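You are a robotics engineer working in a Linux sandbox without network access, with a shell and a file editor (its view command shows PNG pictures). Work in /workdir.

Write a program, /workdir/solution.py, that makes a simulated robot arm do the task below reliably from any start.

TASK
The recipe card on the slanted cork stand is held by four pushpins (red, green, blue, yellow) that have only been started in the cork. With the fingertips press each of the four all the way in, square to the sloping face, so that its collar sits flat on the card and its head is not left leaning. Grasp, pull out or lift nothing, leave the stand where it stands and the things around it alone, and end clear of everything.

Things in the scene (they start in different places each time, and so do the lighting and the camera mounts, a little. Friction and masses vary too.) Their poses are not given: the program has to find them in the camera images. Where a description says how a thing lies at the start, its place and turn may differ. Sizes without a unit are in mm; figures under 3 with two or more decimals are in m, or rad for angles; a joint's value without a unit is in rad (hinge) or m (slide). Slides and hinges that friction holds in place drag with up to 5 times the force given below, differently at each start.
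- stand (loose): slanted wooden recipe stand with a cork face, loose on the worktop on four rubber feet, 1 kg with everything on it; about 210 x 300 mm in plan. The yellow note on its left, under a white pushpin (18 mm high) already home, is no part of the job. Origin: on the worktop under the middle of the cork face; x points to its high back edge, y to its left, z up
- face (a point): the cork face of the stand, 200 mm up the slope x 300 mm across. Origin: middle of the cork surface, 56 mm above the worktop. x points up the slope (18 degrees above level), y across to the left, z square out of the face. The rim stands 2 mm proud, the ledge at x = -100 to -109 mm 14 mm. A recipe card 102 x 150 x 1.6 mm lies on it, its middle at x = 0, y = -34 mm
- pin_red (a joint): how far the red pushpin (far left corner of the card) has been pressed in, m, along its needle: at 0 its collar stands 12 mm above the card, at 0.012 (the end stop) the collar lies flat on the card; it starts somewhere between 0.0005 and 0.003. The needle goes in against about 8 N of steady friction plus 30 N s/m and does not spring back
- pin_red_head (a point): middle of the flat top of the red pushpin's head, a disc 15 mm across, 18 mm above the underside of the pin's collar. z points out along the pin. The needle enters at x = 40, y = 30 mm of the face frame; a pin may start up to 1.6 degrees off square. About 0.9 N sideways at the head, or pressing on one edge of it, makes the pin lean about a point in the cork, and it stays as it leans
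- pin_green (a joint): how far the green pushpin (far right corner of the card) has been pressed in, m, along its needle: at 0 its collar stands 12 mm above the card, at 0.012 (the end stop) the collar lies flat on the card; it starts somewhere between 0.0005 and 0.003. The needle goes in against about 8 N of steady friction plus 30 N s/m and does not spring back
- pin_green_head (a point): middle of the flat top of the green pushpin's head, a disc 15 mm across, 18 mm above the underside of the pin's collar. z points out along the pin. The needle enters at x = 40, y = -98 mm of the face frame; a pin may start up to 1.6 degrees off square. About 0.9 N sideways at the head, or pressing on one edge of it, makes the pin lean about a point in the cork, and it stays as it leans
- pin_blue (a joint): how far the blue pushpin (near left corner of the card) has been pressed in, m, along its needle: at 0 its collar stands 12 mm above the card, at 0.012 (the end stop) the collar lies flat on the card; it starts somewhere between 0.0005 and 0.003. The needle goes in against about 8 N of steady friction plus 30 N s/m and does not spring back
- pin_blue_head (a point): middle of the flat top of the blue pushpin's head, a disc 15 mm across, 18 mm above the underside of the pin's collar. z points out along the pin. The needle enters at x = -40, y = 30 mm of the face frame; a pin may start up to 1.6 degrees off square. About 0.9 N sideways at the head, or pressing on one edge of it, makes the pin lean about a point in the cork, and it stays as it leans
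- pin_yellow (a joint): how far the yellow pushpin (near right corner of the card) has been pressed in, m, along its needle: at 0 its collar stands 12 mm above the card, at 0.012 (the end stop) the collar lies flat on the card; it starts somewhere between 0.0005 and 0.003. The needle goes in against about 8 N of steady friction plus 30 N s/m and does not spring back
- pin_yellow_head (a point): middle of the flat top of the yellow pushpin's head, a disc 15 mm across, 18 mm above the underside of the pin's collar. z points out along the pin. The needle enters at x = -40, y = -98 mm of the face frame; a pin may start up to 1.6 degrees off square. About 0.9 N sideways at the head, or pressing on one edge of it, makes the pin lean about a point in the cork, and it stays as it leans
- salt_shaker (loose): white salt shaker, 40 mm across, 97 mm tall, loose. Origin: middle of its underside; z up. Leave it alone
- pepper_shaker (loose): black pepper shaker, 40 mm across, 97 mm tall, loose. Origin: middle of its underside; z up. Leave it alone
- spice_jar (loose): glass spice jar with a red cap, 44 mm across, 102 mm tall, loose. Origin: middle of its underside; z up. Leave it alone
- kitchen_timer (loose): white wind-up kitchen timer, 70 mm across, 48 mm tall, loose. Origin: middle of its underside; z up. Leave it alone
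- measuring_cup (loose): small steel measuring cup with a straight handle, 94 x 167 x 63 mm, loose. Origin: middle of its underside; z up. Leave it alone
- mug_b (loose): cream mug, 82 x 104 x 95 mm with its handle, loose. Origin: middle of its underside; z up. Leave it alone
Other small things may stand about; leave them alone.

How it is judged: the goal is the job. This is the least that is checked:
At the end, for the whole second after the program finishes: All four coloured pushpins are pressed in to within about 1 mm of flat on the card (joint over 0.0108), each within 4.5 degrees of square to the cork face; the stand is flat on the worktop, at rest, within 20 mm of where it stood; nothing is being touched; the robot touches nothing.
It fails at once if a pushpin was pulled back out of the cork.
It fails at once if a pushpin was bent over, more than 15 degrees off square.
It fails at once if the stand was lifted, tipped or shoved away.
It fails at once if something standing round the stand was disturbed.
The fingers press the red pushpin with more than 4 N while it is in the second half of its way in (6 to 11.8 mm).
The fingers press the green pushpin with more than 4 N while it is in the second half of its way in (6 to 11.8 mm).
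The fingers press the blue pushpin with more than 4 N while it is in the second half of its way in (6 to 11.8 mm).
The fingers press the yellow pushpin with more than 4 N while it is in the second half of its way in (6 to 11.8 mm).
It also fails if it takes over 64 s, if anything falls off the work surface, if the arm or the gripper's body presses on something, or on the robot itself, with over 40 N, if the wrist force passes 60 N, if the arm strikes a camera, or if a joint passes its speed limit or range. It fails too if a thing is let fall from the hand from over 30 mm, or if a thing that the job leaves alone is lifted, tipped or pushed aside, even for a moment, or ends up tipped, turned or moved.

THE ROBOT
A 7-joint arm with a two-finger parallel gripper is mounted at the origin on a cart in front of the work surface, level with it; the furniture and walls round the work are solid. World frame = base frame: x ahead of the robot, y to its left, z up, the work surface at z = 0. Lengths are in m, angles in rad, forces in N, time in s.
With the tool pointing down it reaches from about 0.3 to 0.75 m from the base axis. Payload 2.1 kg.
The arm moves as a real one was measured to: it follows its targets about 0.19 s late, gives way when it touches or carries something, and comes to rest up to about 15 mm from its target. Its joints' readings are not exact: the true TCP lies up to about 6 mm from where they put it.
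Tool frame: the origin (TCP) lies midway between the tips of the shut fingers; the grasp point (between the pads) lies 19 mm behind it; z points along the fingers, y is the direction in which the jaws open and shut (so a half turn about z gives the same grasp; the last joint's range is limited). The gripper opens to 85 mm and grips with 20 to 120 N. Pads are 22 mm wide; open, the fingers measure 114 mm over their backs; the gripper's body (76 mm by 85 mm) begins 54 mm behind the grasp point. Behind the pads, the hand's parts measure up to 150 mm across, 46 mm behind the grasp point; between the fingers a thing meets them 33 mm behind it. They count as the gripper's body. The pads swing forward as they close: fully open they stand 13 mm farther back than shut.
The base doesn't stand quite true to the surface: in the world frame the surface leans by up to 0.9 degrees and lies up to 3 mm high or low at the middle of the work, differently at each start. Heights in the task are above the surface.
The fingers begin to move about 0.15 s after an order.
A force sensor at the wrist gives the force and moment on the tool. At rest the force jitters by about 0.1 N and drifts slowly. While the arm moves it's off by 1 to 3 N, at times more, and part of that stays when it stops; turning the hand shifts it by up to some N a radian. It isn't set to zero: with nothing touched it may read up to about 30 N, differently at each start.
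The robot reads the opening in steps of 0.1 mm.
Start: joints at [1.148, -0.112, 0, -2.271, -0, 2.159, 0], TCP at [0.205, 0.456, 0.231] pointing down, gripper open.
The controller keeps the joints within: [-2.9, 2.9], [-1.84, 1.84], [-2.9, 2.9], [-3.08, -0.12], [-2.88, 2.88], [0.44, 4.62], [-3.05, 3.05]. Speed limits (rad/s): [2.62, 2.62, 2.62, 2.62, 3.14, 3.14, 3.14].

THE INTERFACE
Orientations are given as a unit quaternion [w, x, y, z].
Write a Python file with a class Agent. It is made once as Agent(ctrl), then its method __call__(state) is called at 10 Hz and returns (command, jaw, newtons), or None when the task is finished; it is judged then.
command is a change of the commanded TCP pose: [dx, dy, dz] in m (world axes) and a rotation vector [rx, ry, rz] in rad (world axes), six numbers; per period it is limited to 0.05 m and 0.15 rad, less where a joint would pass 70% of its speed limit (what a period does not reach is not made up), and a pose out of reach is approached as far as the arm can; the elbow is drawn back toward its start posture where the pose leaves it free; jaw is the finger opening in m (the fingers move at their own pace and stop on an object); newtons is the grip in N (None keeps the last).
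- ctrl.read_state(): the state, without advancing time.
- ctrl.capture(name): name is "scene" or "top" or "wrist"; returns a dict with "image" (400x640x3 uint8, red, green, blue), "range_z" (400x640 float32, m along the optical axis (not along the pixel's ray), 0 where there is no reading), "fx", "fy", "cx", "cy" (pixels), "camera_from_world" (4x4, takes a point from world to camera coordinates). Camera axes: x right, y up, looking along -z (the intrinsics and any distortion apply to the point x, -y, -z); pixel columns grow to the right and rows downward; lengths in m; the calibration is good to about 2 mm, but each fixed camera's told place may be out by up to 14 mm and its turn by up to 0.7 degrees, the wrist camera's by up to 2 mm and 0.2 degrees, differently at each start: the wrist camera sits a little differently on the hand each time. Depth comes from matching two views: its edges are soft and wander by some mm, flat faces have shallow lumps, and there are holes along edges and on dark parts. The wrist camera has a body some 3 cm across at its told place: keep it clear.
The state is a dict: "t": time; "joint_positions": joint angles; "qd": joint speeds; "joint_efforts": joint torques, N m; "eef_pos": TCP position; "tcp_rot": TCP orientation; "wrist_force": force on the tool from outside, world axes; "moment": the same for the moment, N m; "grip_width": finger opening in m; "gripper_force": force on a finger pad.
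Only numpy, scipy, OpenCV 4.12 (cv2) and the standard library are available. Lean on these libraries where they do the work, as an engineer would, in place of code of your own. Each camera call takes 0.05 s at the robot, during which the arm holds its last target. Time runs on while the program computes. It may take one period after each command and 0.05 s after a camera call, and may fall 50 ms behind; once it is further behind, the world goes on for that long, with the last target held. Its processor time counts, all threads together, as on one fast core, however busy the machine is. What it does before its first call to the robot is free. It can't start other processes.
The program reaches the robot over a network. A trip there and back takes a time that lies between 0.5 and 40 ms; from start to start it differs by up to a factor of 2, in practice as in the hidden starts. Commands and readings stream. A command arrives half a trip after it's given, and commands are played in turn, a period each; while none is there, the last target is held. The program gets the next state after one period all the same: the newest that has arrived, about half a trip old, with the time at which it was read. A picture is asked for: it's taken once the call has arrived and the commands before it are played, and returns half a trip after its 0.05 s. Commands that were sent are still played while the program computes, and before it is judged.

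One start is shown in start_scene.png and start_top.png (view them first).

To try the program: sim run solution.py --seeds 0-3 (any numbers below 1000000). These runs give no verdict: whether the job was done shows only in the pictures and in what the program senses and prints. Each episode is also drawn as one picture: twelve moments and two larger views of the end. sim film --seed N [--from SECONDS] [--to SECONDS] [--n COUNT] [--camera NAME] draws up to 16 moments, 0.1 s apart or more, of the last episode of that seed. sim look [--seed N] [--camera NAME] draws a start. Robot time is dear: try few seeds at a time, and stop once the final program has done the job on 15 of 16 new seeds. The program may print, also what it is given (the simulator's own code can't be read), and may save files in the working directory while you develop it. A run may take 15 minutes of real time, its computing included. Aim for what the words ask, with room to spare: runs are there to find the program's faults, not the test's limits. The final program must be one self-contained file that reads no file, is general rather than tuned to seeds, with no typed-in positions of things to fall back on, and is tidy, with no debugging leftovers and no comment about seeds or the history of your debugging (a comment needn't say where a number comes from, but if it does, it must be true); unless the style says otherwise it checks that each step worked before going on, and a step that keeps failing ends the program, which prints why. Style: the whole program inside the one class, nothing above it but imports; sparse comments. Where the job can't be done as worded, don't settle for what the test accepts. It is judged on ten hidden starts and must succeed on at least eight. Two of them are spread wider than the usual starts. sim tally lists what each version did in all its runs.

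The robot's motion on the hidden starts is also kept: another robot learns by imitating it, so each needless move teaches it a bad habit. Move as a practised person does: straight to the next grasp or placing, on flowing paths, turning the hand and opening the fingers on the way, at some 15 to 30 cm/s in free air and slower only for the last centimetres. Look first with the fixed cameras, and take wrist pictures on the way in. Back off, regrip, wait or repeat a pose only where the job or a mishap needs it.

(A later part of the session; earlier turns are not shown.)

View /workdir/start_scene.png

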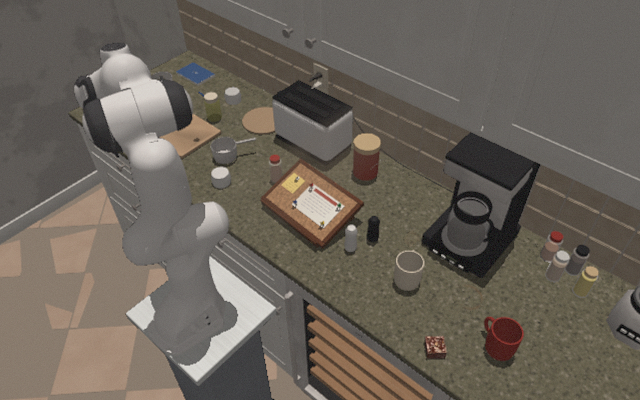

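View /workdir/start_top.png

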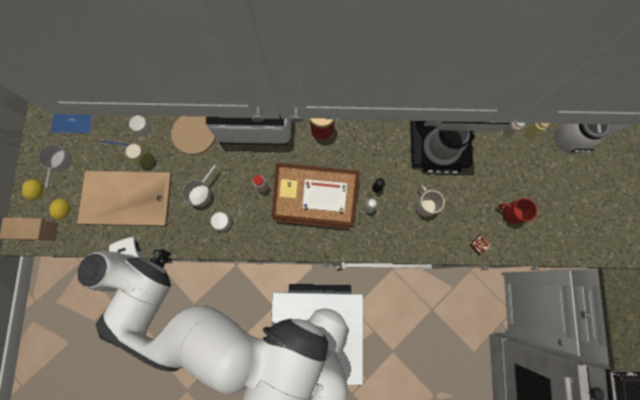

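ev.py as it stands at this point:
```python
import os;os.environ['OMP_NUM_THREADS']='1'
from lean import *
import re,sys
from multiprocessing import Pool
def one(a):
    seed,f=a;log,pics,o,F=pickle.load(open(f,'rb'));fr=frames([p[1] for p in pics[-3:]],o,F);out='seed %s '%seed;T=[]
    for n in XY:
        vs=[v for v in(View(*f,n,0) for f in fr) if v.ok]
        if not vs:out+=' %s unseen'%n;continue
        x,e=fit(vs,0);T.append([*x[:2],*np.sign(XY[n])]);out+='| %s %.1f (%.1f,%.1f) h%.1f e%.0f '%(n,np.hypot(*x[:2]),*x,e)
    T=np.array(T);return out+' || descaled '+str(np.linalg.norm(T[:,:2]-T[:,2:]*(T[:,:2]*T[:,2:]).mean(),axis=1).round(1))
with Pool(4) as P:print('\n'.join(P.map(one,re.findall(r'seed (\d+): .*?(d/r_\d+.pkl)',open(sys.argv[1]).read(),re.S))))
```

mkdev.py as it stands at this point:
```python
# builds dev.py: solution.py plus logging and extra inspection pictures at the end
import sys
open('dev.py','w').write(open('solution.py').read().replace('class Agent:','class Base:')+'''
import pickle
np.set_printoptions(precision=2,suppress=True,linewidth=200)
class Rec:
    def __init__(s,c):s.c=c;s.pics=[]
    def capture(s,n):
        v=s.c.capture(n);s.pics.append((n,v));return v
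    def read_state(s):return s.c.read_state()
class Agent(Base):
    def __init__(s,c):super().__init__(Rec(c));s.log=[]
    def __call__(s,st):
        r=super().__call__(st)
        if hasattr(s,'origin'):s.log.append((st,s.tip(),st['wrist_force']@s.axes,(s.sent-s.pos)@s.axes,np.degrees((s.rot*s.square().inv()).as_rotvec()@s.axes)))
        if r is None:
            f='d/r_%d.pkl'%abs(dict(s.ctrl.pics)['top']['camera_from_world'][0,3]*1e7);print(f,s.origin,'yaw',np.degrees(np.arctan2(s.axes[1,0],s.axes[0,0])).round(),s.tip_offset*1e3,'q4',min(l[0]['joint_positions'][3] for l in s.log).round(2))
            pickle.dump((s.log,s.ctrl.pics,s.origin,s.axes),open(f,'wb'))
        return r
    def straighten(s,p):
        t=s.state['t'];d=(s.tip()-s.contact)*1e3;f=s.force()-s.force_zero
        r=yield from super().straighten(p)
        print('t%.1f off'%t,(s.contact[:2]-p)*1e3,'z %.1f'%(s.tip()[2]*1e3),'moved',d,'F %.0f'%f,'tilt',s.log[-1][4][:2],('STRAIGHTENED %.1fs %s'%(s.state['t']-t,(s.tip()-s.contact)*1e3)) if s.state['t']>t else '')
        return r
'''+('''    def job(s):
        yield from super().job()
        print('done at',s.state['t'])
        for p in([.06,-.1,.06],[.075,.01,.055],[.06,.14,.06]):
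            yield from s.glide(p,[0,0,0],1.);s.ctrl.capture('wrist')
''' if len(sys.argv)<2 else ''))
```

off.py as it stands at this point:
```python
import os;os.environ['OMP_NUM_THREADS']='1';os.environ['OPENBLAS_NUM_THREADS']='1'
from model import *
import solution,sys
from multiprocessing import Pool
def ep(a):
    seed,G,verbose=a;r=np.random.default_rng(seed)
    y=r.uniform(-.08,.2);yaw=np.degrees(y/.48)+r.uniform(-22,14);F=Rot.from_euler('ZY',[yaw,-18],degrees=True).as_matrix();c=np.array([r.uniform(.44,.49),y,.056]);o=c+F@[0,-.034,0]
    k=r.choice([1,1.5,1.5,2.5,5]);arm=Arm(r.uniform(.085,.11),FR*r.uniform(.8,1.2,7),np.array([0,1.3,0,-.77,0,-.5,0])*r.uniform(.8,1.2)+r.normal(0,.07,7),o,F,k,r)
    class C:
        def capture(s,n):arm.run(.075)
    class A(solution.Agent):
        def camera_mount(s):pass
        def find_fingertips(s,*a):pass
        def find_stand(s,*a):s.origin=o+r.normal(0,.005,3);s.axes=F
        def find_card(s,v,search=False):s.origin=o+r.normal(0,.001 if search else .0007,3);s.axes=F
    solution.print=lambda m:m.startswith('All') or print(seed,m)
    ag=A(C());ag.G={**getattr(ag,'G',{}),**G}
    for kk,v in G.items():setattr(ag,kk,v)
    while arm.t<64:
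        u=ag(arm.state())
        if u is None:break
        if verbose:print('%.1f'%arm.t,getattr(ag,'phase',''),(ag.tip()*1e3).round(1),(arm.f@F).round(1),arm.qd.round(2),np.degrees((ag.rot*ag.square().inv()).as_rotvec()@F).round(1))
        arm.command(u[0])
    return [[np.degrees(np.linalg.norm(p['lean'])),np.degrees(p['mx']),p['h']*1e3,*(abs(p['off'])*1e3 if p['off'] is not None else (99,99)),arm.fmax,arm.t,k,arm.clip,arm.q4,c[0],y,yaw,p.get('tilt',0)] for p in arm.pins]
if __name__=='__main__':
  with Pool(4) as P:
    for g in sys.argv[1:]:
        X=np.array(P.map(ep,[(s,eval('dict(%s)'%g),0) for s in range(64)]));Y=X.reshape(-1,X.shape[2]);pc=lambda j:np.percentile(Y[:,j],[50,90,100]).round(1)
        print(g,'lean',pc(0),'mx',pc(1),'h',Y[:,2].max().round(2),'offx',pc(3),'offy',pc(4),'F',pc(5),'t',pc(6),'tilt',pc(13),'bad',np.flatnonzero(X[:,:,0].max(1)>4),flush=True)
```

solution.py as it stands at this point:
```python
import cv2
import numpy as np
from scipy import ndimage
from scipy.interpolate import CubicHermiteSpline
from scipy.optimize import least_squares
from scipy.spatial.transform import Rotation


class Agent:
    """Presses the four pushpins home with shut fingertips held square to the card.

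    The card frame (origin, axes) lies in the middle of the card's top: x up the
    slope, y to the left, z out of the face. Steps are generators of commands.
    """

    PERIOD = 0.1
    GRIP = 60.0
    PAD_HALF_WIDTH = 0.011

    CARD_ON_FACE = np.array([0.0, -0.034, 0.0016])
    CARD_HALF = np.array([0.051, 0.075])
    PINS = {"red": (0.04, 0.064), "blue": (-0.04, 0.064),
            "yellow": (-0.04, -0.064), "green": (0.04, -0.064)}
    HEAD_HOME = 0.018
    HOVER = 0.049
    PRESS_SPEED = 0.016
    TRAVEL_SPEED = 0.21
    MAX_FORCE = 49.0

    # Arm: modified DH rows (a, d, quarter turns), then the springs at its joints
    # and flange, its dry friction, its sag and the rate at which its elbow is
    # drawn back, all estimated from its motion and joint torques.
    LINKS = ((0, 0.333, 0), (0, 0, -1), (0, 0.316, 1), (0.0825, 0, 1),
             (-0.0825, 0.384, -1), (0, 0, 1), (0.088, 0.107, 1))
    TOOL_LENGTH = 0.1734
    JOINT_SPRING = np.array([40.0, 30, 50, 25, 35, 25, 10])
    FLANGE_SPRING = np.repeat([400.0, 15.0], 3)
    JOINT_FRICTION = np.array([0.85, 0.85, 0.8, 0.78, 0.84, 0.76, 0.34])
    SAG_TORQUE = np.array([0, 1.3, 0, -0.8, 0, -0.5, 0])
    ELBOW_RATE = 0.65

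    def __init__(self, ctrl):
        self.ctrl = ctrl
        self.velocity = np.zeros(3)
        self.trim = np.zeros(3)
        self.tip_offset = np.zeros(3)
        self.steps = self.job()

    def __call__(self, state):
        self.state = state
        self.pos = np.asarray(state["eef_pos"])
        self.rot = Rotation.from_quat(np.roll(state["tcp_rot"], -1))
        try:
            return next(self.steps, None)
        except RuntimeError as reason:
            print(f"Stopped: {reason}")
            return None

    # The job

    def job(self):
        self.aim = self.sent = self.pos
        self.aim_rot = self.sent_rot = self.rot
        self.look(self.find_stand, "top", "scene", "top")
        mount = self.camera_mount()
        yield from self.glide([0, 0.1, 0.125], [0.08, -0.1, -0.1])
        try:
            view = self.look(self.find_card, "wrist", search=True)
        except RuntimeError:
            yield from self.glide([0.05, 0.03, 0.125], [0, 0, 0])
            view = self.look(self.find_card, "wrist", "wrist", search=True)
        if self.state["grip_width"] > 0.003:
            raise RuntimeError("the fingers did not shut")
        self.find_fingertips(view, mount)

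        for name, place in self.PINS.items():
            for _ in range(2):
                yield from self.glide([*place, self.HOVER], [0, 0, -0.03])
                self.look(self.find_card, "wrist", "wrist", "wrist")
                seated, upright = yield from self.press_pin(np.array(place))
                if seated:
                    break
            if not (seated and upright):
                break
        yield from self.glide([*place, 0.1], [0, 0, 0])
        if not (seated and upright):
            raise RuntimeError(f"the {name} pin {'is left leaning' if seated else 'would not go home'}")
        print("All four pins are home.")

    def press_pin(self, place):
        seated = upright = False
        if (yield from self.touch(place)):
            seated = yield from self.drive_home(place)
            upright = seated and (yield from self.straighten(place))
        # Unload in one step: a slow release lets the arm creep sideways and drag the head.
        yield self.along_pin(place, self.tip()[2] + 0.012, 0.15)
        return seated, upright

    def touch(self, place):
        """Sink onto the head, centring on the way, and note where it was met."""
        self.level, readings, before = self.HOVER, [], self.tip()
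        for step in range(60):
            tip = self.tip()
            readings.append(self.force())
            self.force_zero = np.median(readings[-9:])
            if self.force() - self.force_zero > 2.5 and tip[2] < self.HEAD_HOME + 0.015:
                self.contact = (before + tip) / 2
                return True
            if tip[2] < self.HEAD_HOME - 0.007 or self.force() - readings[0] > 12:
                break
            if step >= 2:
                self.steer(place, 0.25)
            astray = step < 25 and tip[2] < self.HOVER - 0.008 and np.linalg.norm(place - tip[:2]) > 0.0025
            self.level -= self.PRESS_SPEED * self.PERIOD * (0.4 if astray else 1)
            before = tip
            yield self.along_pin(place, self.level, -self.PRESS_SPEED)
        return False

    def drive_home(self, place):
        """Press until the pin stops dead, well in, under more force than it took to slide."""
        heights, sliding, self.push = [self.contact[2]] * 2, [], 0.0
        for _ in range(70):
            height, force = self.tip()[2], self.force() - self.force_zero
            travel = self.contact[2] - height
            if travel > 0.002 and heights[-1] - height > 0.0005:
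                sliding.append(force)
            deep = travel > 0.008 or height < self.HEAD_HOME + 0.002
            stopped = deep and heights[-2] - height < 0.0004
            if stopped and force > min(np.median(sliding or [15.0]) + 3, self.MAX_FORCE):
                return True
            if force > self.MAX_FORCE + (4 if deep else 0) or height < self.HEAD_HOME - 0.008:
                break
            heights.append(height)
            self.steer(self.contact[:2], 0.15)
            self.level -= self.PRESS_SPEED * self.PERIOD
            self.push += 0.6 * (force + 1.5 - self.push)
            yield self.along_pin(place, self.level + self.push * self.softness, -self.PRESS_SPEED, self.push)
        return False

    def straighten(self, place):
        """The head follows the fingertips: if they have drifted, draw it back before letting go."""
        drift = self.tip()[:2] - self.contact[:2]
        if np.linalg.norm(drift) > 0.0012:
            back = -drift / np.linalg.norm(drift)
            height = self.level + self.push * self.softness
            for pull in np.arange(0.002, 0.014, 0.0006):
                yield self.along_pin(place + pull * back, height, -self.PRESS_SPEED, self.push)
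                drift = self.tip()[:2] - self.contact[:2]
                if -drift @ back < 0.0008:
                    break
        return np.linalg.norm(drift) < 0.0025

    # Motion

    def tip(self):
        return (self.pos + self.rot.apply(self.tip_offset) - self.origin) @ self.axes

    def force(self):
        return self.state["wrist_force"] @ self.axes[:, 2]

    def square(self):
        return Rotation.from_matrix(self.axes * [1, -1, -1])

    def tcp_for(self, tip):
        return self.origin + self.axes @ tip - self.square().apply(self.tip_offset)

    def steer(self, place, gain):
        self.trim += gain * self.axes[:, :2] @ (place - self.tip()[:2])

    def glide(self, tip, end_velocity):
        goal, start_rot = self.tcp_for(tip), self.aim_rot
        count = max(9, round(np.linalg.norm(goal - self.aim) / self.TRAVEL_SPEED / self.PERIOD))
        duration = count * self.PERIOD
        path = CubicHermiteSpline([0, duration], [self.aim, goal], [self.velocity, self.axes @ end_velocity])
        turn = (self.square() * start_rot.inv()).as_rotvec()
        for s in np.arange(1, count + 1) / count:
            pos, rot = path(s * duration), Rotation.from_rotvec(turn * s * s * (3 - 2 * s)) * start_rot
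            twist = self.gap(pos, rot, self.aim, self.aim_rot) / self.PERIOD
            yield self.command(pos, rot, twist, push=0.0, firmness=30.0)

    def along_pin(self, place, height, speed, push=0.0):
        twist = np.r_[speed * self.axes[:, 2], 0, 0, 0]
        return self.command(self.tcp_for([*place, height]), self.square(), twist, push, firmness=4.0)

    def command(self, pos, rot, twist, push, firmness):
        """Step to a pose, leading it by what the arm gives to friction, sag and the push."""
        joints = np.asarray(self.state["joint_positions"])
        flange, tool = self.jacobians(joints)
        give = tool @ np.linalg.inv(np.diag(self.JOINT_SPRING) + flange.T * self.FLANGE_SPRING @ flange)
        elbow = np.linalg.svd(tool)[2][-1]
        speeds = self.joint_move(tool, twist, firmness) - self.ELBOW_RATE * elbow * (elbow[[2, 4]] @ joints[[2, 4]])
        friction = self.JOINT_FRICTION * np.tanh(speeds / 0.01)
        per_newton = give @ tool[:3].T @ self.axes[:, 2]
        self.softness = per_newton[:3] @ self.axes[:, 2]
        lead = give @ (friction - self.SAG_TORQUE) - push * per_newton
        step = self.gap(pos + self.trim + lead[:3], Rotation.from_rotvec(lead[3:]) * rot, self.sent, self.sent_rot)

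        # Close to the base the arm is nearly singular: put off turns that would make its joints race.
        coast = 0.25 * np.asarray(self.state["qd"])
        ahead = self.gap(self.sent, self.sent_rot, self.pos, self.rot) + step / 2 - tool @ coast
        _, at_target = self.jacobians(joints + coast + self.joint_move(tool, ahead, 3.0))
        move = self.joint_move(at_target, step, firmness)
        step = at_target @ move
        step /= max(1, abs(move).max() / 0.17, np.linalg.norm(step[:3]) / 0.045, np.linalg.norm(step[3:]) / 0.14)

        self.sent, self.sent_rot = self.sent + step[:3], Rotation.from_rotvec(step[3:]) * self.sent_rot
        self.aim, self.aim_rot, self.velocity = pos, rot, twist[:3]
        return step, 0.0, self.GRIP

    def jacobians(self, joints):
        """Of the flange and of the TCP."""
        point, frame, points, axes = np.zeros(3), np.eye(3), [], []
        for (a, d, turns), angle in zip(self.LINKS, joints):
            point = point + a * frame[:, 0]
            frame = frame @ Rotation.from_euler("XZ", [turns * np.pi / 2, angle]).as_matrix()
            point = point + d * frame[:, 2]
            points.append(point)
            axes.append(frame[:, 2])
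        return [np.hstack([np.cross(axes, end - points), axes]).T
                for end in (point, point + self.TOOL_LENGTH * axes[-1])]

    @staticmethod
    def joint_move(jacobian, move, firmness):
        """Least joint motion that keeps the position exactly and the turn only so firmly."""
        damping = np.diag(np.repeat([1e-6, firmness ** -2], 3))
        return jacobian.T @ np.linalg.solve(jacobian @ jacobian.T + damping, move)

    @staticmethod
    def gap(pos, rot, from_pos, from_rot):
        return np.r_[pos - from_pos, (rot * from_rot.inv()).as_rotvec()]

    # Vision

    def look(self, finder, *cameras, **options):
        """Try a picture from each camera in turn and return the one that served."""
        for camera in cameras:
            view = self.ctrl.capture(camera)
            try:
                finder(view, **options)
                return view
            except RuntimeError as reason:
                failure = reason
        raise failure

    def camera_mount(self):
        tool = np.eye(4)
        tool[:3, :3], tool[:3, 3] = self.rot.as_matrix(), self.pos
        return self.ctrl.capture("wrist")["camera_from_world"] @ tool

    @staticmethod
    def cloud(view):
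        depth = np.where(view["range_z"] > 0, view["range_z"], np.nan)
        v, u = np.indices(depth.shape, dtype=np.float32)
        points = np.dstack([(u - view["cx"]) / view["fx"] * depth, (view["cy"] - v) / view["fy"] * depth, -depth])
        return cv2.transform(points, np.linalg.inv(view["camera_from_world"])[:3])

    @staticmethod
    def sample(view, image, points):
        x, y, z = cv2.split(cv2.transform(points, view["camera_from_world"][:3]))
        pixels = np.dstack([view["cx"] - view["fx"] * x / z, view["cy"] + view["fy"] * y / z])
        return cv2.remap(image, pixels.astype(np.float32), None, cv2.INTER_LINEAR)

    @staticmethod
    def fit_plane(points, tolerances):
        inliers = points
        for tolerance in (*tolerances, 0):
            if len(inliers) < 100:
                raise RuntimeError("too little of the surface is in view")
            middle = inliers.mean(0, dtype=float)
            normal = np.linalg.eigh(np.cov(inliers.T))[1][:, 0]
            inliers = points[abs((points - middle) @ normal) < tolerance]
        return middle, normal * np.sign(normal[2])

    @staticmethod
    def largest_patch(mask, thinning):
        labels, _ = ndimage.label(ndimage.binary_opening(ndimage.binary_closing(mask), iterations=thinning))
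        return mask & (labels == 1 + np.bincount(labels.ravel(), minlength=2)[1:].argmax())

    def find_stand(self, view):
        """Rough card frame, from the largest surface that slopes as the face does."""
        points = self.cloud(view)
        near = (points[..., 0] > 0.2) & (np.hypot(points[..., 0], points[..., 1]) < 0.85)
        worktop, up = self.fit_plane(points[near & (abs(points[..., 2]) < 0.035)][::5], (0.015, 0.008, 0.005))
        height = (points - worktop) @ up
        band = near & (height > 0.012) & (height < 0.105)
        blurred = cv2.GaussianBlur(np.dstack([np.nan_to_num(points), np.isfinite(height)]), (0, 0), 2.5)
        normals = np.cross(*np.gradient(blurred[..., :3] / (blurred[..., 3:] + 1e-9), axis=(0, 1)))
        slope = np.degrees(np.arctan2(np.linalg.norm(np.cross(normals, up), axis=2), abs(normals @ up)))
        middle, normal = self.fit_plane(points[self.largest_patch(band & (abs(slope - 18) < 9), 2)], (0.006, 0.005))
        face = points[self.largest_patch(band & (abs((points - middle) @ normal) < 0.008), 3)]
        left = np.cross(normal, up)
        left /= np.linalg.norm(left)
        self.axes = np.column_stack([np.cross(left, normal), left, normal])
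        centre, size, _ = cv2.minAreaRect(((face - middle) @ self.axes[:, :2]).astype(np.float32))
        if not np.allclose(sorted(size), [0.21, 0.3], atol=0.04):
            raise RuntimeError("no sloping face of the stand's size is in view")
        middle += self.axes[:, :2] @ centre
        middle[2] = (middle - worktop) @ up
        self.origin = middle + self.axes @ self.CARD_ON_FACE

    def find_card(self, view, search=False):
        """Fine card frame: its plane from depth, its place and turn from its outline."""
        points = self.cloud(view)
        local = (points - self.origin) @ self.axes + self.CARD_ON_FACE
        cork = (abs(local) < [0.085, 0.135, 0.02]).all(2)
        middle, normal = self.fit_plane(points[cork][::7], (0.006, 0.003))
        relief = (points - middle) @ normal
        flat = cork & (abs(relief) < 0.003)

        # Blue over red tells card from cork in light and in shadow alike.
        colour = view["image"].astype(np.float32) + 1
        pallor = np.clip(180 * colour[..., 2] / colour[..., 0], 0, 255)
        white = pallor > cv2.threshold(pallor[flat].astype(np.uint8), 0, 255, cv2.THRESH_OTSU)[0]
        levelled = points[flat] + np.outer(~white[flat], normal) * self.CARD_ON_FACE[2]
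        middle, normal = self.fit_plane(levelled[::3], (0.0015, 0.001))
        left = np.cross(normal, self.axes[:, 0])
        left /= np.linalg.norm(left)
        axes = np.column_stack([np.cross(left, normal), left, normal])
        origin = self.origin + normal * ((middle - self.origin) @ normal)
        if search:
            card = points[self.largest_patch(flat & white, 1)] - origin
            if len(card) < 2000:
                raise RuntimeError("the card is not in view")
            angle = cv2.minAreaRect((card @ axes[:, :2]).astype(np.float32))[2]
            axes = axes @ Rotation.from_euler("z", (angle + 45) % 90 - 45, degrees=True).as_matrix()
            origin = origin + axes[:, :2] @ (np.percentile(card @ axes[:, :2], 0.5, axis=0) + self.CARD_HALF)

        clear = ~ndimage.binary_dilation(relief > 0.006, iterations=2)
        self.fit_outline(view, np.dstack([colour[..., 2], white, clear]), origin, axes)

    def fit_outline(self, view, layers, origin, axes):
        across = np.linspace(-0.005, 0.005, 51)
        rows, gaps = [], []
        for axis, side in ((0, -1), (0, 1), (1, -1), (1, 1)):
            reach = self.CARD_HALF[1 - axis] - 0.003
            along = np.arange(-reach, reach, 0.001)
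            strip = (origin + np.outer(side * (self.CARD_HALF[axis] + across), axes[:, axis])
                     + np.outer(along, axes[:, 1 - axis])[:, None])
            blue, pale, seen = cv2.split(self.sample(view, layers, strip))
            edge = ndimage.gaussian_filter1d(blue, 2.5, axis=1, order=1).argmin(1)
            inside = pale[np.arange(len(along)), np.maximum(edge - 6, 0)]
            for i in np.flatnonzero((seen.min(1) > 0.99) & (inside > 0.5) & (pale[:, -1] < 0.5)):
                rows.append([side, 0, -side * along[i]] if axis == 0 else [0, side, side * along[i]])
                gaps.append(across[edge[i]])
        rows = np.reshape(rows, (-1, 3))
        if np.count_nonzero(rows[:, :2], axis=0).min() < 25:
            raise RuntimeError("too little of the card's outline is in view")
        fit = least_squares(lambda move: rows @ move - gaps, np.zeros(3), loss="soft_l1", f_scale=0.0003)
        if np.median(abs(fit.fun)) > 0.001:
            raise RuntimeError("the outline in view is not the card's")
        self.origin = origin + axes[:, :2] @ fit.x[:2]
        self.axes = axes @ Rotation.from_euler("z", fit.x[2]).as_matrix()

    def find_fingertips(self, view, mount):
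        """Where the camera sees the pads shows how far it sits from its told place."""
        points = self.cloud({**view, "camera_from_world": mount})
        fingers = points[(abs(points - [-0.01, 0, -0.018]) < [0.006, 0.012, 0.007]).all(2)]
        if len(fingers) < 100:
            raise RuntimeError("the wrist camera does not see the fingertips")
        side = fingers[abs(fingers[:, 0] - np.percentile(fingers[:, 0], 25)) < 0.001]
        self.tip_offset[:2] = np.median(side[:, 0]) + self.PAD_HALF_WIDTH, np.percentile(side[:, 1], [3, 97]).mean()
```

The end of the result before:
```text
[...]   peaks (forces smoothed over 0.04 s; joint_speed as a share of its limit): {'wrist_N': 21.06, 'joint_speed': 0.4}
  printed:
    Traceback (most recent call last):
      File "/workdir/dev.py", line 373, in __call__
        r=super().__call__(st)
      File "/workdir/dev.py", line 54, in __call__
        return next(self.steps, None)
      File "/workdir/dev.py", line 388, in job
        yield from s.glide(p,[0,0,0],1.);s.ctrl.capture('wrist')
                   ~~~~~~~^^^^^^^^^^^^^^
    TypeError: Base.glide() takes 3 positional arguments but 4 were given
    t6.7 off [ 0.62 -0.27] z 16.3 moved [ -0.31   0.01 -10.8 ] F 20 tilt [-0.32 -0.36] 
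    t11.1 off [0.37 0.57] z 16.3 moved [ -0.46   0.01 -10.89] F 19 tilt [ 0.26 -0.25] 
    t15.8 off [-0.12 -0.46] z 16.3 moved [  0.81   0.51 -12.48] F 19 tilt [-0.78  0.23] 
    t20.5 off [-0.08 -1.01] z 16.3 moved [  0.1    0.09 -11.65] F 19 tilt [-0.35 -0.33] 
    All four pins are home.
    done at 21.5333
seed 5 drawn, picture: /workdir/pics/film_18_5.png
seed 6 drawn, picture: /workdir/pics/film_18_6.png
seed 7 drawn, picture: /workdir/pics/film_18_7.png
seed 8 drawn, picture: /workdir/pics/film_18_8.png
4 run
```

```bash
cd /workdir; sed -i 's/s.glide(p,\[0,0,0\],1.)/s.glide(p,[0,0,0])/' mkdev.py; sed -i "s/getattr(ag,'phase','')/getattr(getattr(ag.steps.gi_yieldfrom,'gi_yieldfrom',None),'__name__','-')/" off.py; python3 - <<'E'
from off import *
import io,contextlib
for s in(32,35,48):
    b=io.StringIO()
    with contextlib.redirect_stdout(b):X=np.array(ep((s,{},1)))
    print(s);print(X.round(2));L=b.getvalue().split('\n');ends=[i for i in range(len(L)-1) if 'drive' in L[i] and 'drive' not in L[i+1]];e=ends[X[:,0].argmax()];print('\n'.join(L[e-8:e+26]))
E
```

```text
32
[[ 0.74  1.96  0.    1.62  0.34 27.14 22.45  1.5   0.   -2.96  0.46 -0.04 -5.59  0.09]
 [ 1.56  2.09  0.    1.45  0.93 27.14 22.45  1.5   0.   -2.96  0.46 -0.04 -5.59  0.92]
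 [ 8.01  8.01  0.    1.18  0.41 27.14 22.45  1.5   0.   -2.96  0.46 -0.04 -5.59  2.75]
 [ 0.63  0.74  0.    1.31  0.68 27.14 22.45  1.5   0.   -2.96  0.46 -0.04 -5.59  0.26]]
14.6 drive_home [-37.  -63.4  27.4] [ 0.6  0.3 12.1] [ 0.5  -0.02 -0.78 -2.88  0.17  3.17 -0.36] [-0.9 -0.1 -0.1]
14.7 drive_home [-37.1 -63.4  26.9] [ 0.8 -0.2 12.2] [ 0.48 -0.01 -0.76 -2.88  0.18  3.17 -0.37] [-0.9 -0.1 -0. ]
14.8 drive_home [-37.5 -63.2  25.7] [ 0.6 -1.2 12.4] [ 0.46  0.   -0.73 -2.88  0.19  3.17 -0.37] [-1.   0.1  0. ]
14.9 drive_home [-38.1 -62.9  23.8] [ 0.3 -1.9 12.6] [ 0.46  0.01 -0.72 -2.87  0.19  3.17 -0.36] [-1.3  0.4  0.1]
15.0 drive_home [-39.1 -62.9  21.8] [ 0.7 -1.3 12.6] [ 0.44  0.02 -0.71 -2.87  0.19  3.17 -0.36] [-1.6  0.8  0.3]
15.1 drive_home [-39.1 -62.9  20.2] [ 1.   0.  12.4] [ 0.43  0.03 -0.7  -2.87  0.2   3.17 -0.37] [-1.9  1.   0.5]
15.2 drive_home [-39.1 -62.9  19. ] [ 1.2  0.5 12.3] [ 0.42  0.04 -0.68 -2.86  0.21  3.17 -0.37] [-2.1  1.2  0.6]
15.3 drive_home [-38.5 -62.7  18.3] [-0.4  1.4 20. ] [ 0.4   0.05 -0.65 -2.86  0.22  3.18 -0.37] [-2.2  1.2  0.5]
15.4 drive_home [-38.5 -62.6  18.3] [-1.1  0.5 19.8] [ 0.37  0.05 -0.63 -2.86  0.22  3.17 -0.38] [-2.3  1.2  0.2]
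15.5 straighten [-38.6 -62.6  18.3] [-1.1  0.9 21.6] [ 0.35  0.06 -0.6  -2.86  0.23  3.17 -0.38] [-2.3  1.2  0.1]
15.6 straighten [-38.7 -62.6  18.3] [-0.7  1.1 22.6] [ 0.32  0.06 -0.57 -2.86  0.24  3.17 -0.39] [-2.3  1.2  0.1]
15.7 straighten [-38.8 -62.6  18.3] [ 0.3  1.7 21.3] [ 0.29  0.06 -0.55 -2.86  0.25  3.17 -0.4 ] [-2.3  1.2  0.1]
15.8 straighten [-38.8 -62.6  18.3] [ 0.5  2.2 20.8] [ 0.26  0.06 -0.52 -2.86  0.25  3.17 -0.41] [-2.3  1.2  0.2]
15.9 straighten [-38.8 -62.6  18.3] [ 0.6  2.6 20.5] [ 0.23  0.07 -0.49 -2.85  0.26  3.17 -0.42] [-2.3  1.2  0.3]
16.0 straighten [-38.8 -62.7  18.3] [ 0.6  2.9 20.4] [ 0.2   0.07 -0.46 -2.85  0.27  3.17 -0.43] [-2.3  1.2  0.3]
16.1 straighten [-38.8 -62.7  18.3] [ 0.7  3.2 20.4] [ 0.17  0.07 -0.43 -2.85  0.28  3.17 -0.44] [-2.4  1.2  0.4]
16.2 straighten [-38.8 -62.7  18.3] [ 0.7  3.6 20.3] [ 0.14  0.07 -0.4  -2.85  0.29  3.17 -0.44] [-2.4  1.2  0.4]
16.3 straighten [-38.8 -62.7  18.3] [ 0.8  3.9 20.3] [ 0.11  0.07 -0.37 -2.85  0.3   3.17 -0.45] [-2.4  1.2  0.5]
16.4 straighten [-38.8 -62.8  18.3] [ 0.8  4.2 20.4] [ 0.08  0.07 -0.34 -2.85  0.31  3.17 -0.46] [-2.4  1.2  0.5]
16.5 straighten [-38.8 -62.8  18.3] [ 0.8  4.5 20.4] [ 0.05  0.07 -0.31 -2.84  0.32  3.17 -0.47] [-2.4  1.2  0.5]
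16.6 straighten [-38.8 -62.8  18.3] [ 0.8  4.9 20.5] [ 0.02  0.08 -0.28 -2.84  0.33  3.17 -0.48] [-2.4  1.2  0.6]
16.7 straighten [-38.9 -62.9  18.3] [ 0.9  5.1 20.6] [-0.01  0.08 -0.25 -2.84  0.34  3.17 -0.49] [-2.4  1.1  0.6]
16.8 straighten [-38.9 -63.1  18.3] [ 0.9  5.3 20.7] [-0.03  0.08 -0.22 -2.84  0.35  3.17 -0.5 ] [-2.4  1.1  0.5]
16.9 - [-38.9 -63.6  18.3] [ 0.9  5.  20.7] [-0.06  0.08 -0.19 -2.84  0.37  3.17 -0.51] [-2.4  1.1  0.5]
17.0 - [-38.9 -64.9  18.3] [ 1.   4.2 20.7] [-0.11 -0.09 -0.15 -2.89  0.41  3.1  -0.57] [-2.5  1.1  0.4]
17.1 - [-40.3 -67.1  18.3] [0.8 0.9 2.6] [-0.11 -0.17 -0.16 -2.91  0.43  3.05 -0.58] [-2.5  1.2  0.3]
17.2 - [-42.5 -68.2  21.2] [0.  0.  0.1] [-0.16 -0.2  -0.11 -2.9   0.36  3.01 -0.53] [-1.8  1.6  0.1]
17.3 - [-39.3 -66.9  30.3] [0. 0. 0.] [-0.19 -0.19 -0.09 -2.86  0.32  2.98 -0.49] [-0.7  1.5 -0.2]
17.4 - [-31.9 -64.9  42.7] [0. 0. 0.] [-0.22 -0.16 -0.07 -2.82  0.28  2.96 -0.45] [ 0.2  0.9 -0.1]
17.5 - [-21.7 -64.2  53.7] [0. 0. 0.] [-0.23 -0.13 -0.06 -2.78  0.26  2.94 -0.42] [0.5 0.3 0.2]
17.6 - [-10.  -64.5  60. ] [0. 0. 0.] [-0.23 -0.11 -0.05 -2.74  0.24  2.93 -0.4 ] [ 0.4 -0.   0.3]
17.7 - [  2.7 -64.   63.2] [0. 0. 0.] [-0.23 -0.08 -0.04 -2.71  0.24  2.92 -0.39] [ 0.3 -0.2  0.2]
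17.8 - [ 15.3 -62.5  63.9] [0. 0. 0.] [-0.22 -0.06 -0.05 -2.69  0.27  2.95 -0.4 ] [ 0.3 -0.3  0.1]
17.9 touch [ 27.  -61.3  61.8] [0. 0. 0.] [-0.21 -0.04 -0.05 -2.68  0.29  2.97 -0.44] [ 0.3 -0.6  0.1]
35
[[ 0.69  0.77  0.    0.7   0.02 29.91 22.25  1.5   0.   -2.89  0.49  0.01 -3.75  0.18]
 [ 1.19  1.49  0.    1.05  1.04 29.91 22.25  1.5   0.   -2.89  0.49  0.01 -3.75  0.76]
 [12.35 12.35  0.    0.21  1.4  29.91 22.25  1.5   0.   -2.89  0.49  0.01 -3.75  1.81]
 [ 0.9   1.24  0.    0.49  1.09 29.91 22.25  1.5   0.   -2.89  0.49  0.01 -3.75  0.23]]
14.4 drive_home [-38.7 -61.8  28. ] [ 0.4  0.9 12.3] [ 0.25  0.05 -0.4  -2.83  0.12  3.17 -0.21] [-1.2  0.4  0.1]
14.5 drive_home [-39.5 -61.8  26.6] [ 0.2  1.  12.4] [ 0.24  0.06 -0.39 -2.83  0.13  3.17 -0.22] [-1.3  0.5  0.1]
14.6 drive_home [-39.7 -61.8  25.2] [ 0.7  1.1 12.4] [ 0.22  0.06 -0.37 -2.82  0.14  3.18 -0.22] [-1.4  0.6  0.1]
14.7 drive_home [-39.7 -61.8  23.7] [ 0.6  1.2 12.4] [ 0.21  0.07 -0.35 -2.82  0.14  3.18 -0.22] [-1.6  0.6  0.1]
14.8 drive_home [-39.7 -61.7  22.2] [ 0.6  1.2 12.5] [ 0.19  0.08 -0.33 -2.82  0.15  3.18 -0.21] [-1.7  0.6 -0. ]
14.9 drive_home [-39.7 -61.7  20.6] [ 0.6  1.1 12.5] [ 0.17  0.09 -0.31 -2.81  0.16  3.19 -0.21] [-1.8  0.7 -0.3]
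15.0 drive_home [-39.7 -61.7  19. ] [ 0.5  1.1 12.5] [ 0.15  0.09 -0.29 -2.81  0.16  3.19 -0.21] [-1.9  0.8 -0.5]
15.1 drive_home [-39.2 -61.5  18.5] [-3.5  1.3 25. ] [ 0.13  0.1  -0.27 -2.81  0.16  3.2  -0.22] [-1.9  0.7 -0.6]
15.2 drive_home [-39.2 -61.5  18.5] [-3.8  1.9 26.6] [ 0.11  0.1  -0.25 -2.81  0.16  3.18 -0.22] [-1.9  0.7 -0.6]
15.3 straighten [-39.2 -61.5  18.5] [-2.8  2.5 27.4] [ 0.09  0.1  -0.24 -2.81  0.16  3.18 -0.23] [-1.8  0.7 -0.5]
15.4 straighten [-39.2 -61.6  18.5] [-2.6  3.  28.8] [ 0.07  0.1  -0.22 -2.81  0.16  3.18 -0.23] [-1.8  0.7 -0.3]
15.5 straighten [-39.2 -61.6  18.5] [-2.6  3.7 29. ] [ 0.05  0.1  -0.2  -2.81  0.16  3.18 -0.23] [-1.8  0.7 -0.2]
15.6 straighten [-39.2 -61.6  18.5] [-2.6  4.  29. ] [ 0.03  0.1  -0.19 -2.81  0.16  3.18 -0.24] [-1.8  0.7 -0.2]
15.7 straighten [-39.2 -61.7  18.5] [-2.6  4.3 29.1] [ 0.01  0.1  -0.17 -2.81  0.16  3.18 -0.24] [-1.8  0.7 -0.1]
15.8 straighten [-39.2 -61.7  18.5] [-2.6  4.5 29.1] [-0.01  0.11 -0.15 -2.81  0.16  3.18 -0.24] [-1.8  0.7 -0.1]
15.9 straighten [-39.3 -61.7  18.5] [-2.6  4.7 29.2] [-0.03  0.11 -0.13 -2.81  0.17  3.18 -0.25] [-1.7  0.7 -0. ]
16.0 straighten [-39.3 -61.7  18.5] [-2.6  5.  29.2] [-0.05  0.11 -0.11 -2.81  0.17  3.18 -0.25] [-1.7  0.7 -0. ]
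16.1 straighten [-39.3 -61.8  18.5] [-2.5  5.2 29.3] [-0.07  0.11 -0.09 -2.8   0.17  3.18 -0.26] [-1.7  0.7 -0. ]
16.2 straighten [-39.4 -61.8  18.5] [-2.5  5.4 29.3] [-0.09  0.11 -0.08 -2.8   0.17  3.18 -0.26] [-1.7  0.7  0. ]
16.3 straighten [-39.4 -61.8  18.5] [-2.4  5.7 29.2] [-0.11  0.11 -0.06 -2.8   0.18  3.18 -0.26] [-1.6  0.7  0. ]
16.4 straighten [-39.4 -61.9  18.5] [-2.2  5.9 29.1] [-0.13  0.11 -0.04 -2.8   0.18  3.18 -0.27] [-1.6  0.7  0. ]
16.5 straighten [-39.5 -61.9  18.5] [-1.9  6.1 28.9] [-0.15  0.11 -0.02 -2.8   0.18  3.18 -0.27] [-1.6  0.7  0. ]
16.6 straighten [-39.5 -62.   18.5] [-1.5  6.2 28.5] [-0.17  0.11 -0.   -2.8   0.19  3.18 -0.28] [-1.6  0.7  0.1]
16.7 straighten [-39.6 -62.2  18.5] [-0.8  6.2 27.7] [-0.19  0.11  0.02 -2.8   0.19  3.18 -0.28] [-1.5  0.7  0.1]
16.8 - [-39.7 -63.   18.5] [ 1.1  4.7 21. ] [-0.21  0.11  0.04 -2.8   0.19  3.18 -0.29] [-1.5  0.7  0.1]
16.9 - [-39.7 -65.7  18.5] [ 1.5  2.7 18.4] [-0.21 -0.06  0.05 -2.86  0.2   3.11 -0.3 ] [-1.6  0.7 -0. ]
17.0 - [-40.4 -69.3  18.8] [0.2 0.2 1. ] [-0.16 -0.12  0.02 -2.86  0.3   3.06 -0.36] [-1.7  0.7  0. ]
17.1 - [-40.1 -71.1  23.6] [0. 0. 0.] [-0.18 -0.13  0.03 -2.83  0.26  3.01 -0.33] [-1.5  0.9 -0.4]
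17.2 - [-36.7 -69.7  33.6] [0. 0. 0.] [-0.2  -0.14  0.03 -2.81  0.23  2.98 -0.31] [-0.9  0.9 -0.4]
17.3 - [-28.8 -67.3  45.6] [0. 0. 0.] [-0.21 -0.1   0.05 -2.76  0.2   2.96 -0.28] [-0.3  0.6 -0.3]
17.4 - [-18.3 -65.9  55.5] [0. 0. 0.] [-0.21 -0.08  0.05 -2.72  0.17  2.94 -0.26] [ 0.1  0.2 -0.2]
17.5 - [ -6.3 -65.1  60.5] [0. 0. 0.] [-0.22 -0.06  0.05 -2.68  0.15  2.93 -0.24] [ 0.2 -0.1 -0.1]
17.6 - [  6.3 -64.8  62.9] [0. 0. 0.] [-0.22 -0.03  0.05 -2.65  0.14  2.92 -0.23] [ 0.1 -0.2 -0.1]
17.7 - [ 18.5 -64.7  62.7] [0. 0. 0.] [-0.21 -0.01  0.05 -2.63  0.14  2.92 -0.22] [ 0.1 -0.3 -0.2]
48
[[ 0.65  1.71  0.    0.34  0.98 24.24 21.15  1.    0.   -2.95  0.47  0.03  2.86  0.2 ]
 [ 1.39  1.79  0.    0.31  1.75 24.24 21.15  1.    0.   -2.95  0.47  0.03  2.86  0.79]
 [ 6.3   6.3   0.    1.02  1.09 24.24 21.15  1.    0.   -2.95  0.47  0.03  2.86  1.74]
 [ 0.8   2.07  0.    1.03  1.08 24.24 21.15  1.    0.   -2.95  0.47  0.03  2.86  0.32]]
13.6 drive_home [-38.9 -64.7  28.7] [0.2 0.3 8.2] [ 0.54 -0.01 -0.66 -2.85  0.31  3.14 -0.49] [-1.1  0.2 -0.2]
13.7 drive_home [-39.2 -64.4  27.7] [0.5 0.1 8.3] [ 0.52 -0.   -0.64 -2.85  0.33  3.14 -0.49] [-1.2  0.3 -0.1]
13.8 drive_home [-39.2 -63.6  26.3] [ 0.5 -0.7  8.4] [ 0.51  0.01 -0.62 -2.85  0.34  3.14 -0.5 ] [-1.3  0.5 -0.1]
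13.9 drive_home [-39.3 -63.6  24.7] [ 0.5 -0.2  8.5] [ 0.5   0.02 -0.6  -2.84  0.35  3.14 -0.5 ] [-1.5  0.7 -0.1]
14.0 drive_home [-39.3 -63.5  23.1] [ 0.6 -0.   8.5] [ 0.48  0.03 -0.58 -2.83  0.37  3.14 -0.52] [-1.7  0.9 -0.1]
14.1 drive_home [-39.3 -63.5  21.5] [0.6 0.1 8.5] [ 0.46  0.04 -0.55 -2.83  0.39  3.14 -0.53] [-1.9  1.1 -0.1]
14.2 drive_home [-39.3 -63.4  20. ] [0.6 0.1 8.5] [ 0.44  0.05 -0.53 -2.82  0.41  3.14 -0.54] [-2.   1.3 -0.1]
14.3 drive_home [-39.4 -63.4  18.4] [0.6 0.3 8.5] [ 0.42  0.05 -0.5  -2.82  0.43  3.14 -0.55] [-2.1  1.4 -0.1]
14.4 drive_home [-38.2 -63.1  18.3] [-1.5  0.5 15.4] [ 0.39  0.06 -0.46 -2.81  0.46  3.14 -0.55] [-2.1  1.3 -0.1]
14.5 straighten [-38.2 -63.1  18.3] [-1.   0.5 15.3] [ 0.36  0.07 -0.43 -2.81  0.47  3.14 -0.57] [-2.1  1.3 -0.5]
14.6 straighten [-38.4 -63.1  18.3] [-1.3  0.5 17.9] [ 0.33  0.07 -0.4  -2.81  0.49  3.14 -0.58] [-2.   1.2 -0.9]
14.7 straighten [-38.9 -63.2  18.3] [-1.1  1.7 20.4] [ 0.3   0.07 -0.37 -2.81  0.5   3.14 -0.6 ] [-2.   1.2 -1.1]
14.8 straighten [-39.  -63.2  18.3] [ 0.1  1.6 16.1] [ 0.28  0.07 -0.35 -2.81  0.52  3.14 -0.62] [-1.9  1.2 -1.1]
14.9 straighten [-39.  -63.3  18.3] [ 0.3  1.9 15.9] [ 0.25  0.07 -0.32 -2.81  0.53  3.14 -0.63] [-1.9  1.1 -1. ]
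15.0 straighten [-39.  -63.3  18.3] [ 0.4  2.2 15.8] [ 0.22  0.07 -0.29 -2.81  0.55  3.14 -0.65] [-1.9  1.1 -1. ]
15.1 straighten [-39.  -63.4  18.3] [ 0.5  2.4 15.7] [ 0.2   0.07 -0.26 -2.81  0.57  3.14 -0.66] [-1.8  1.  -0.9]
15.2 straighten [-39.1 -63.4  18.3] [ 0.6  2.7 15.7] [ 0.17  0.07 -0.24 -2.8   0.58  3.14 -0.68] [-1.8  1.  -0.8]
15.3 straighten [-39.1 -63.5  18.3] [ 0.7  3.  15.6] [ 0.15  0.07 -0.21 -2.8   0.6   3.14 -0.7 ] [-1.7  1.  -0.7]
15.4 straighten [-39.1 -63.5  18.3] [ 0.8  3.3 15.6] [ 0.12  0.07 -0.19 -2.8   0.61  3.14 -0.71] [-1.7  0.9 -0.7]
15.5 straighten [-39.2 -63.6  18.3] [ 0.9  3.5 15.6] [ 0.1   0.08 -0.17 -2.8   0.63  3.14 -0.73] [-1.6  0.9 -0.6]
15.6 straighten [-39.2 -63.8  18.3] [ 1.   3.6 15.6] [ 0.08  0.08 -0.14 -2.8   0.65  3.14 -0.74] [-1.6  0.8 -0.5]
15.7 - [-39.2 -64.3  18.3] [ 1.2  3.5 15.5] [ 0.06  0.08 -0.12 -2.8   0.66  3.14 -0.76] [-1.6  0.8 -0.5]
15.8 - [-39.3 -65.4  18.3] [ 1.3  2.9 15.3] [ 0.01 -0.08 -0.09 -2.86  0.68  3.08 -0.79] [-1.6  0.7 -0.5]
15.9 - [-40.7 -66.8  18.4] [0.4 0.4 1.6] [-0.04 -0.14 -0.07 -2.88  0.54  3.04 -0.68] [-1.5  0.8 -0.5]
16.0 - [-40.8 -66.5  22.4] [0. 0. 0.] [-0.1  -0.17 -0.03 -2.87  0.45  3.   -0.61] [-0.6  0.9 -0.5]
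16.1 - [-36.4 -66.8  32.1] [0. 0. 0.] [-0.13 -0.17 -0.01 -2.83  0.4   2.97 -0.56] [0.2 0.8 0. ]
16.2 - [-28.8 -67.7  44.6] [0. 0. 0.] [-0.15 -0.14  0.02 -2.79  0.35  2.95 -0.51] [ 0.5  0.5 -0.1]
16.3 - [-19.4 -67.5  55.3] [0. 0. 0.] [-0.16 -0.12  0.03 -2.75  0.31  2.93 -0.47] [ 0.5  0.1 -0.3]
16.4 - [ -8.4 -65.4  61.1] [0. 0. 0.] [-0.17 -0.09  0.03 -2.72  0.28  2.92 -0.44] [ 0.3 -0.2 -0.2]
16.5 - [  3.8 -62.9  63.6] [0. 0. 0.] [-0.16 -0.07  0.04 -2.68  0.27  2.91 -0.42] [ 0.2 -0.3 -0.2]
16.6 - [ 16.2 -61.   63.8] [0. 0. 0.] [-0.16 -0.04  0.04 -2.67  0.25  2.95 -0.41] [ 0.2 -0.4 -0.1]
16.7 touch [ 29.2 -61.   61.9] [0. 0. 0.] [-0.15 -0.02  0.04 -2.66  0.29  2.96 -0.44] [ 0.1 -0.6 -0.1]
16.8 touch [ 40.6 -62.8  53.9] [0. 0. 0.] [-0.15 -0.02  0.03 -2.66  0.29  2.97 -0.44] [ 0.1 -0.5 -0.2]
16.9 touch [ 42.1 -63.6  49.5] [0. 0. 0.] [-0.15 -0.01  0.03 -2.66  0.29  2.97 -0.44] [ 0.1 -0.3 -0.2]
```

```bash
cd /workdir; python3 - <<'E'
s=open('solution.py').read()
a=s.index("    def straighten");b=s.index("    # Motion");s=s[:a]+s[b:]
s=s.replace("            upright = seated and (yield from self.straighten(place))\n","            # The head follows the fingertips, so their drift tells its lean.\n            upright = np.linalg.norm((self.tip() - self.contact)[:2]) < self.MAX_DRIFT\n")
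s=s.replace("    MAX_FORCE = 49.0\n","    MAX_FORCE = 50.0\n    MAX_DRIFT = 0.0025\n")
s=s.replace("self.push","push").replace("travel > 0.008","travel > 0.009")
s=s.replace("force > min(np.median(sliding or [15.0]) + 3, self.MAX_FORCE)","force > np.median(sliding or [15.0]) + 3")
s=s.replace("""            if force > self.MAX_FORCE + (4 if deep else 0) or height < self.HEAD_HOME - 0.008:
                break
""","""            if force > self.MAX_FORCE:
                return deep
            if height < self.HEAD_HOME - 0.008:
                break
""").replace("            self.level -= self.PRESS_SPEED * self.PERIOD\n","            self.level -= self.PRESS_SPEED * self.PERIOD * (0.6 if force > 35 else 1)\n").replace("range(70)","range(85)")
open('solution.py','w').write(s)
s=open('mkdev.py').read()
a=s.index("    def straighten");b=s.index("'''+(")
s=s[:a]+"""    def drive_home(s,p):
        r=yield from super().drive_home(p)
        print('t%.1f off'%s.state['t'],(s.contact[:2]-p)*1e3,'z %.1f'%(s.tip()[2]*1e3),'moved',(s.tip()-s.contact)*1e3,'F %.0f'%(s.force()-s.force_zero),'tilt',s.log[-1][4][:2])
        return r
"""+s[b:];open('mkdev.py','w').write(s)
E
sed -i 's/range(64)/range(120)/' off.py; python3 off.py ""; python3 mkdev.py;  sim run dev.py --seeds 100-103 | tee o1.txt; python3 ev.py o1.txt
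```

```text
 lean [0.8 1.5 3.3] mx [1.3 2.4 6.7] h 0.0 offx [0.6 1.6 3.9] offy [0.6 2.  6.1] F [29.9 54.  58.4] t [21.2 32.4 34.5] tilt [0.4 1.1 3. ] bad []
seed 100: ran (25.32 s, 0.05 s of it while the program computed)
  peaks (forces smoothed over 0.04 s; joint_speed as a share of its limit): {'wrist_N': 21.53, 'joint_speed': 0.38}
  printed:
    t6.6 off [ 0.4  -0.16] z 16.5 moved [ -0.79   0.04 -11.66] F 20 tilt [ 0.03 -0.11]
    t11.2 off [0.61 0.02] z 16.5 moved [ -0.99  -0.3  -10.94] F 19 tilt [0.48 0.26]
    t15.4 off [ 0.7  -0.14] z 16.7 moved [  0.29   0.18 -10.87] F 19 tilt [-0.61 -0.64]
    t20.1 off [0.57 0.28] z 16.6 moved [ -0.14   0.25 -10.63] F 21 tilt [-0.34 -0.38]
    All four pins are home.
    done at 21.1083
    d/r_202921.pkl [0.47 0.05 0.06] yaw 1.0 [0.26 0.72 0.  ] q4 -2.93
seed 101: ran (27.7 s, 0.05 s of it while the program computed)
  peaks (forces smoothed over 0.04 s; joint_speed as a share of its limit): {'wrist_N': 22.55, 'joint_speed': 0.27}
  printed:
    t7.6 off [0.41 0.08] z 15.0 moved [ -0.65   0.36 -10.17] F 22 tilt [-0.33 -0.2 ]
    t12.6 off [ 0.55 -0.53] z 15.1 moved [ -0.9    0.19 -11.58] F 21 tilt [-0.37 -0.14]
    t17.5 off [-0.06 -0.45] z 15.2 moved [  0.25   0.37 -11.44] F 20 tilt [-0.4  -0.17]
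    t22.5 off [ 0.16 -0.34] z 15.2 moved [ -0.2    0.04 -10.19] F 19 tilt [ 0.11 -0.33]
    All four pins are home.
    done at 23.4667
    d/r_151361.pkl [ 0.53 -0.11  0.06] yaw 1.0 [-0.39  0.27  0.  ] q4 -2.84
seed 102: ran (25.27 s)
  peaks (forces smoothed over 0.04 s; joint_speed as a share of its limit): {'wrist_N': 25.48, 'joint_speed': 0.36}
  printed:
    t6.7 off [0.36 0.15] z 18.5 moved [ -0.11   0.41 -11.23] F 19 tilt [ 0.09 -0.33]
    t11.1 off [0.42 0.21] z 18.5 moved [ -0.47  -0.11 -10.76] F 18 tilt [0.47 0.29]
    t15.5 off [ 1.65 -0.27] z 18.5 moved [-0.62  0.16 -9.8 ] F 25 tilt [-1.43 -0.74]
    t20.1 off [0.41 0.56] z 18.5 moved [ -0.12   0.01 -11.42] F 22 tilt [-0.42 -0.36]
    All four pins are home.
    done at 21.0583
    d/r_101064.pkl [ 0.48 -0.01  0.06] yaw -7.0 [-1.64  1.01  0.  ] q4 -2.92
seed 103: ran (26.2 s)
  peaks (forces smoothed over 0.04 s; joint_speed as a share of its limit): {'wrist_N': 23.05, 'joint_speed': 0.36}
  printed:
    t7.0 off [ 0.09 -0.25] z 16.0 moved [  0.09   0.27 -12.73] F 22 tilt [-0.69 -0.1 ]
    t11.5 off [0.15 0.1 ] z 16.1 moved [  0.12  -0.42 -10.98] F 19 tilt [-0.78  0.86]
    t16.2 off [ 0.27 -0.4 ] z 16.2 moved [ -0.3    0.12 -11.42] F 20 tilt [-0.4   0.11]
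    t21.0 off [0.68 0.3 ] z 16.2 moved [  0.25   0.4  -12.35] F 19 tilt [-0.43 -0.13]
    All four pins are home.
    done at 21.9833
    d/r_215957.pkl [ 0.48 -0.06  0.06] yaw 14.0 [-0.39 -0.48  0.  ] q4 -2.97
seed 100 drawn, picture: /workdir/pics/film_22_100.png
seed 101 drawn, picture: /workdir/pics/film_22_101.png
seed 102 drawn, picture: /workdir/pics/film_22_102.png
seed 103 drawn, picture: /workdir/pics/film_22_103.png
4 run
seed 100 | red 4.2 (-0.2,-4.2) h0.1 e21 | blue 3.9 (1.8,-3.5) h0.7 e56 | yellow 2.8 (2.5,-1.2) h2.2 e11 | green 3.5 (-3.5,-0.1) h2.2 e10  || descaled [2.9 1.7 3.1 2.6]
seed 101 | red 2.3 (-0.3,-2.3) h0.0 e6 | blue 2.6 (2.1,-1.6) h0.1 e16 | yellow 1.7 (1.4,1.0) h-0.3 e10 | green 0.5 (-0.3,0.4) h0.3 e5  || descaled [1.4 1.  0.3 1.2]
seed 102 | red 1.7 (-0.8,-1.5) h0.7 e6 | blue 1.5 (1.1,-0.9) h0.7 e9 | yellow 1.3 (0.6,1.2) h0.3 e5 | green 0.5 (0.4,0.3) h0.0 e4  || descaled [0.8 0.4 0.5 1.3]
seed 103 | red 1.2 (-0.8,-0.9) h-0.1 e15 | blue 2.2 (2.0,-1.1) h0.0 e29 | yellow 1.3 (1.2,0.5) h0.1 e4 | green 1.0 (-0.5,0.9) h0.0 e6  || descaled [0.2 1.  0.6 0.5]
```

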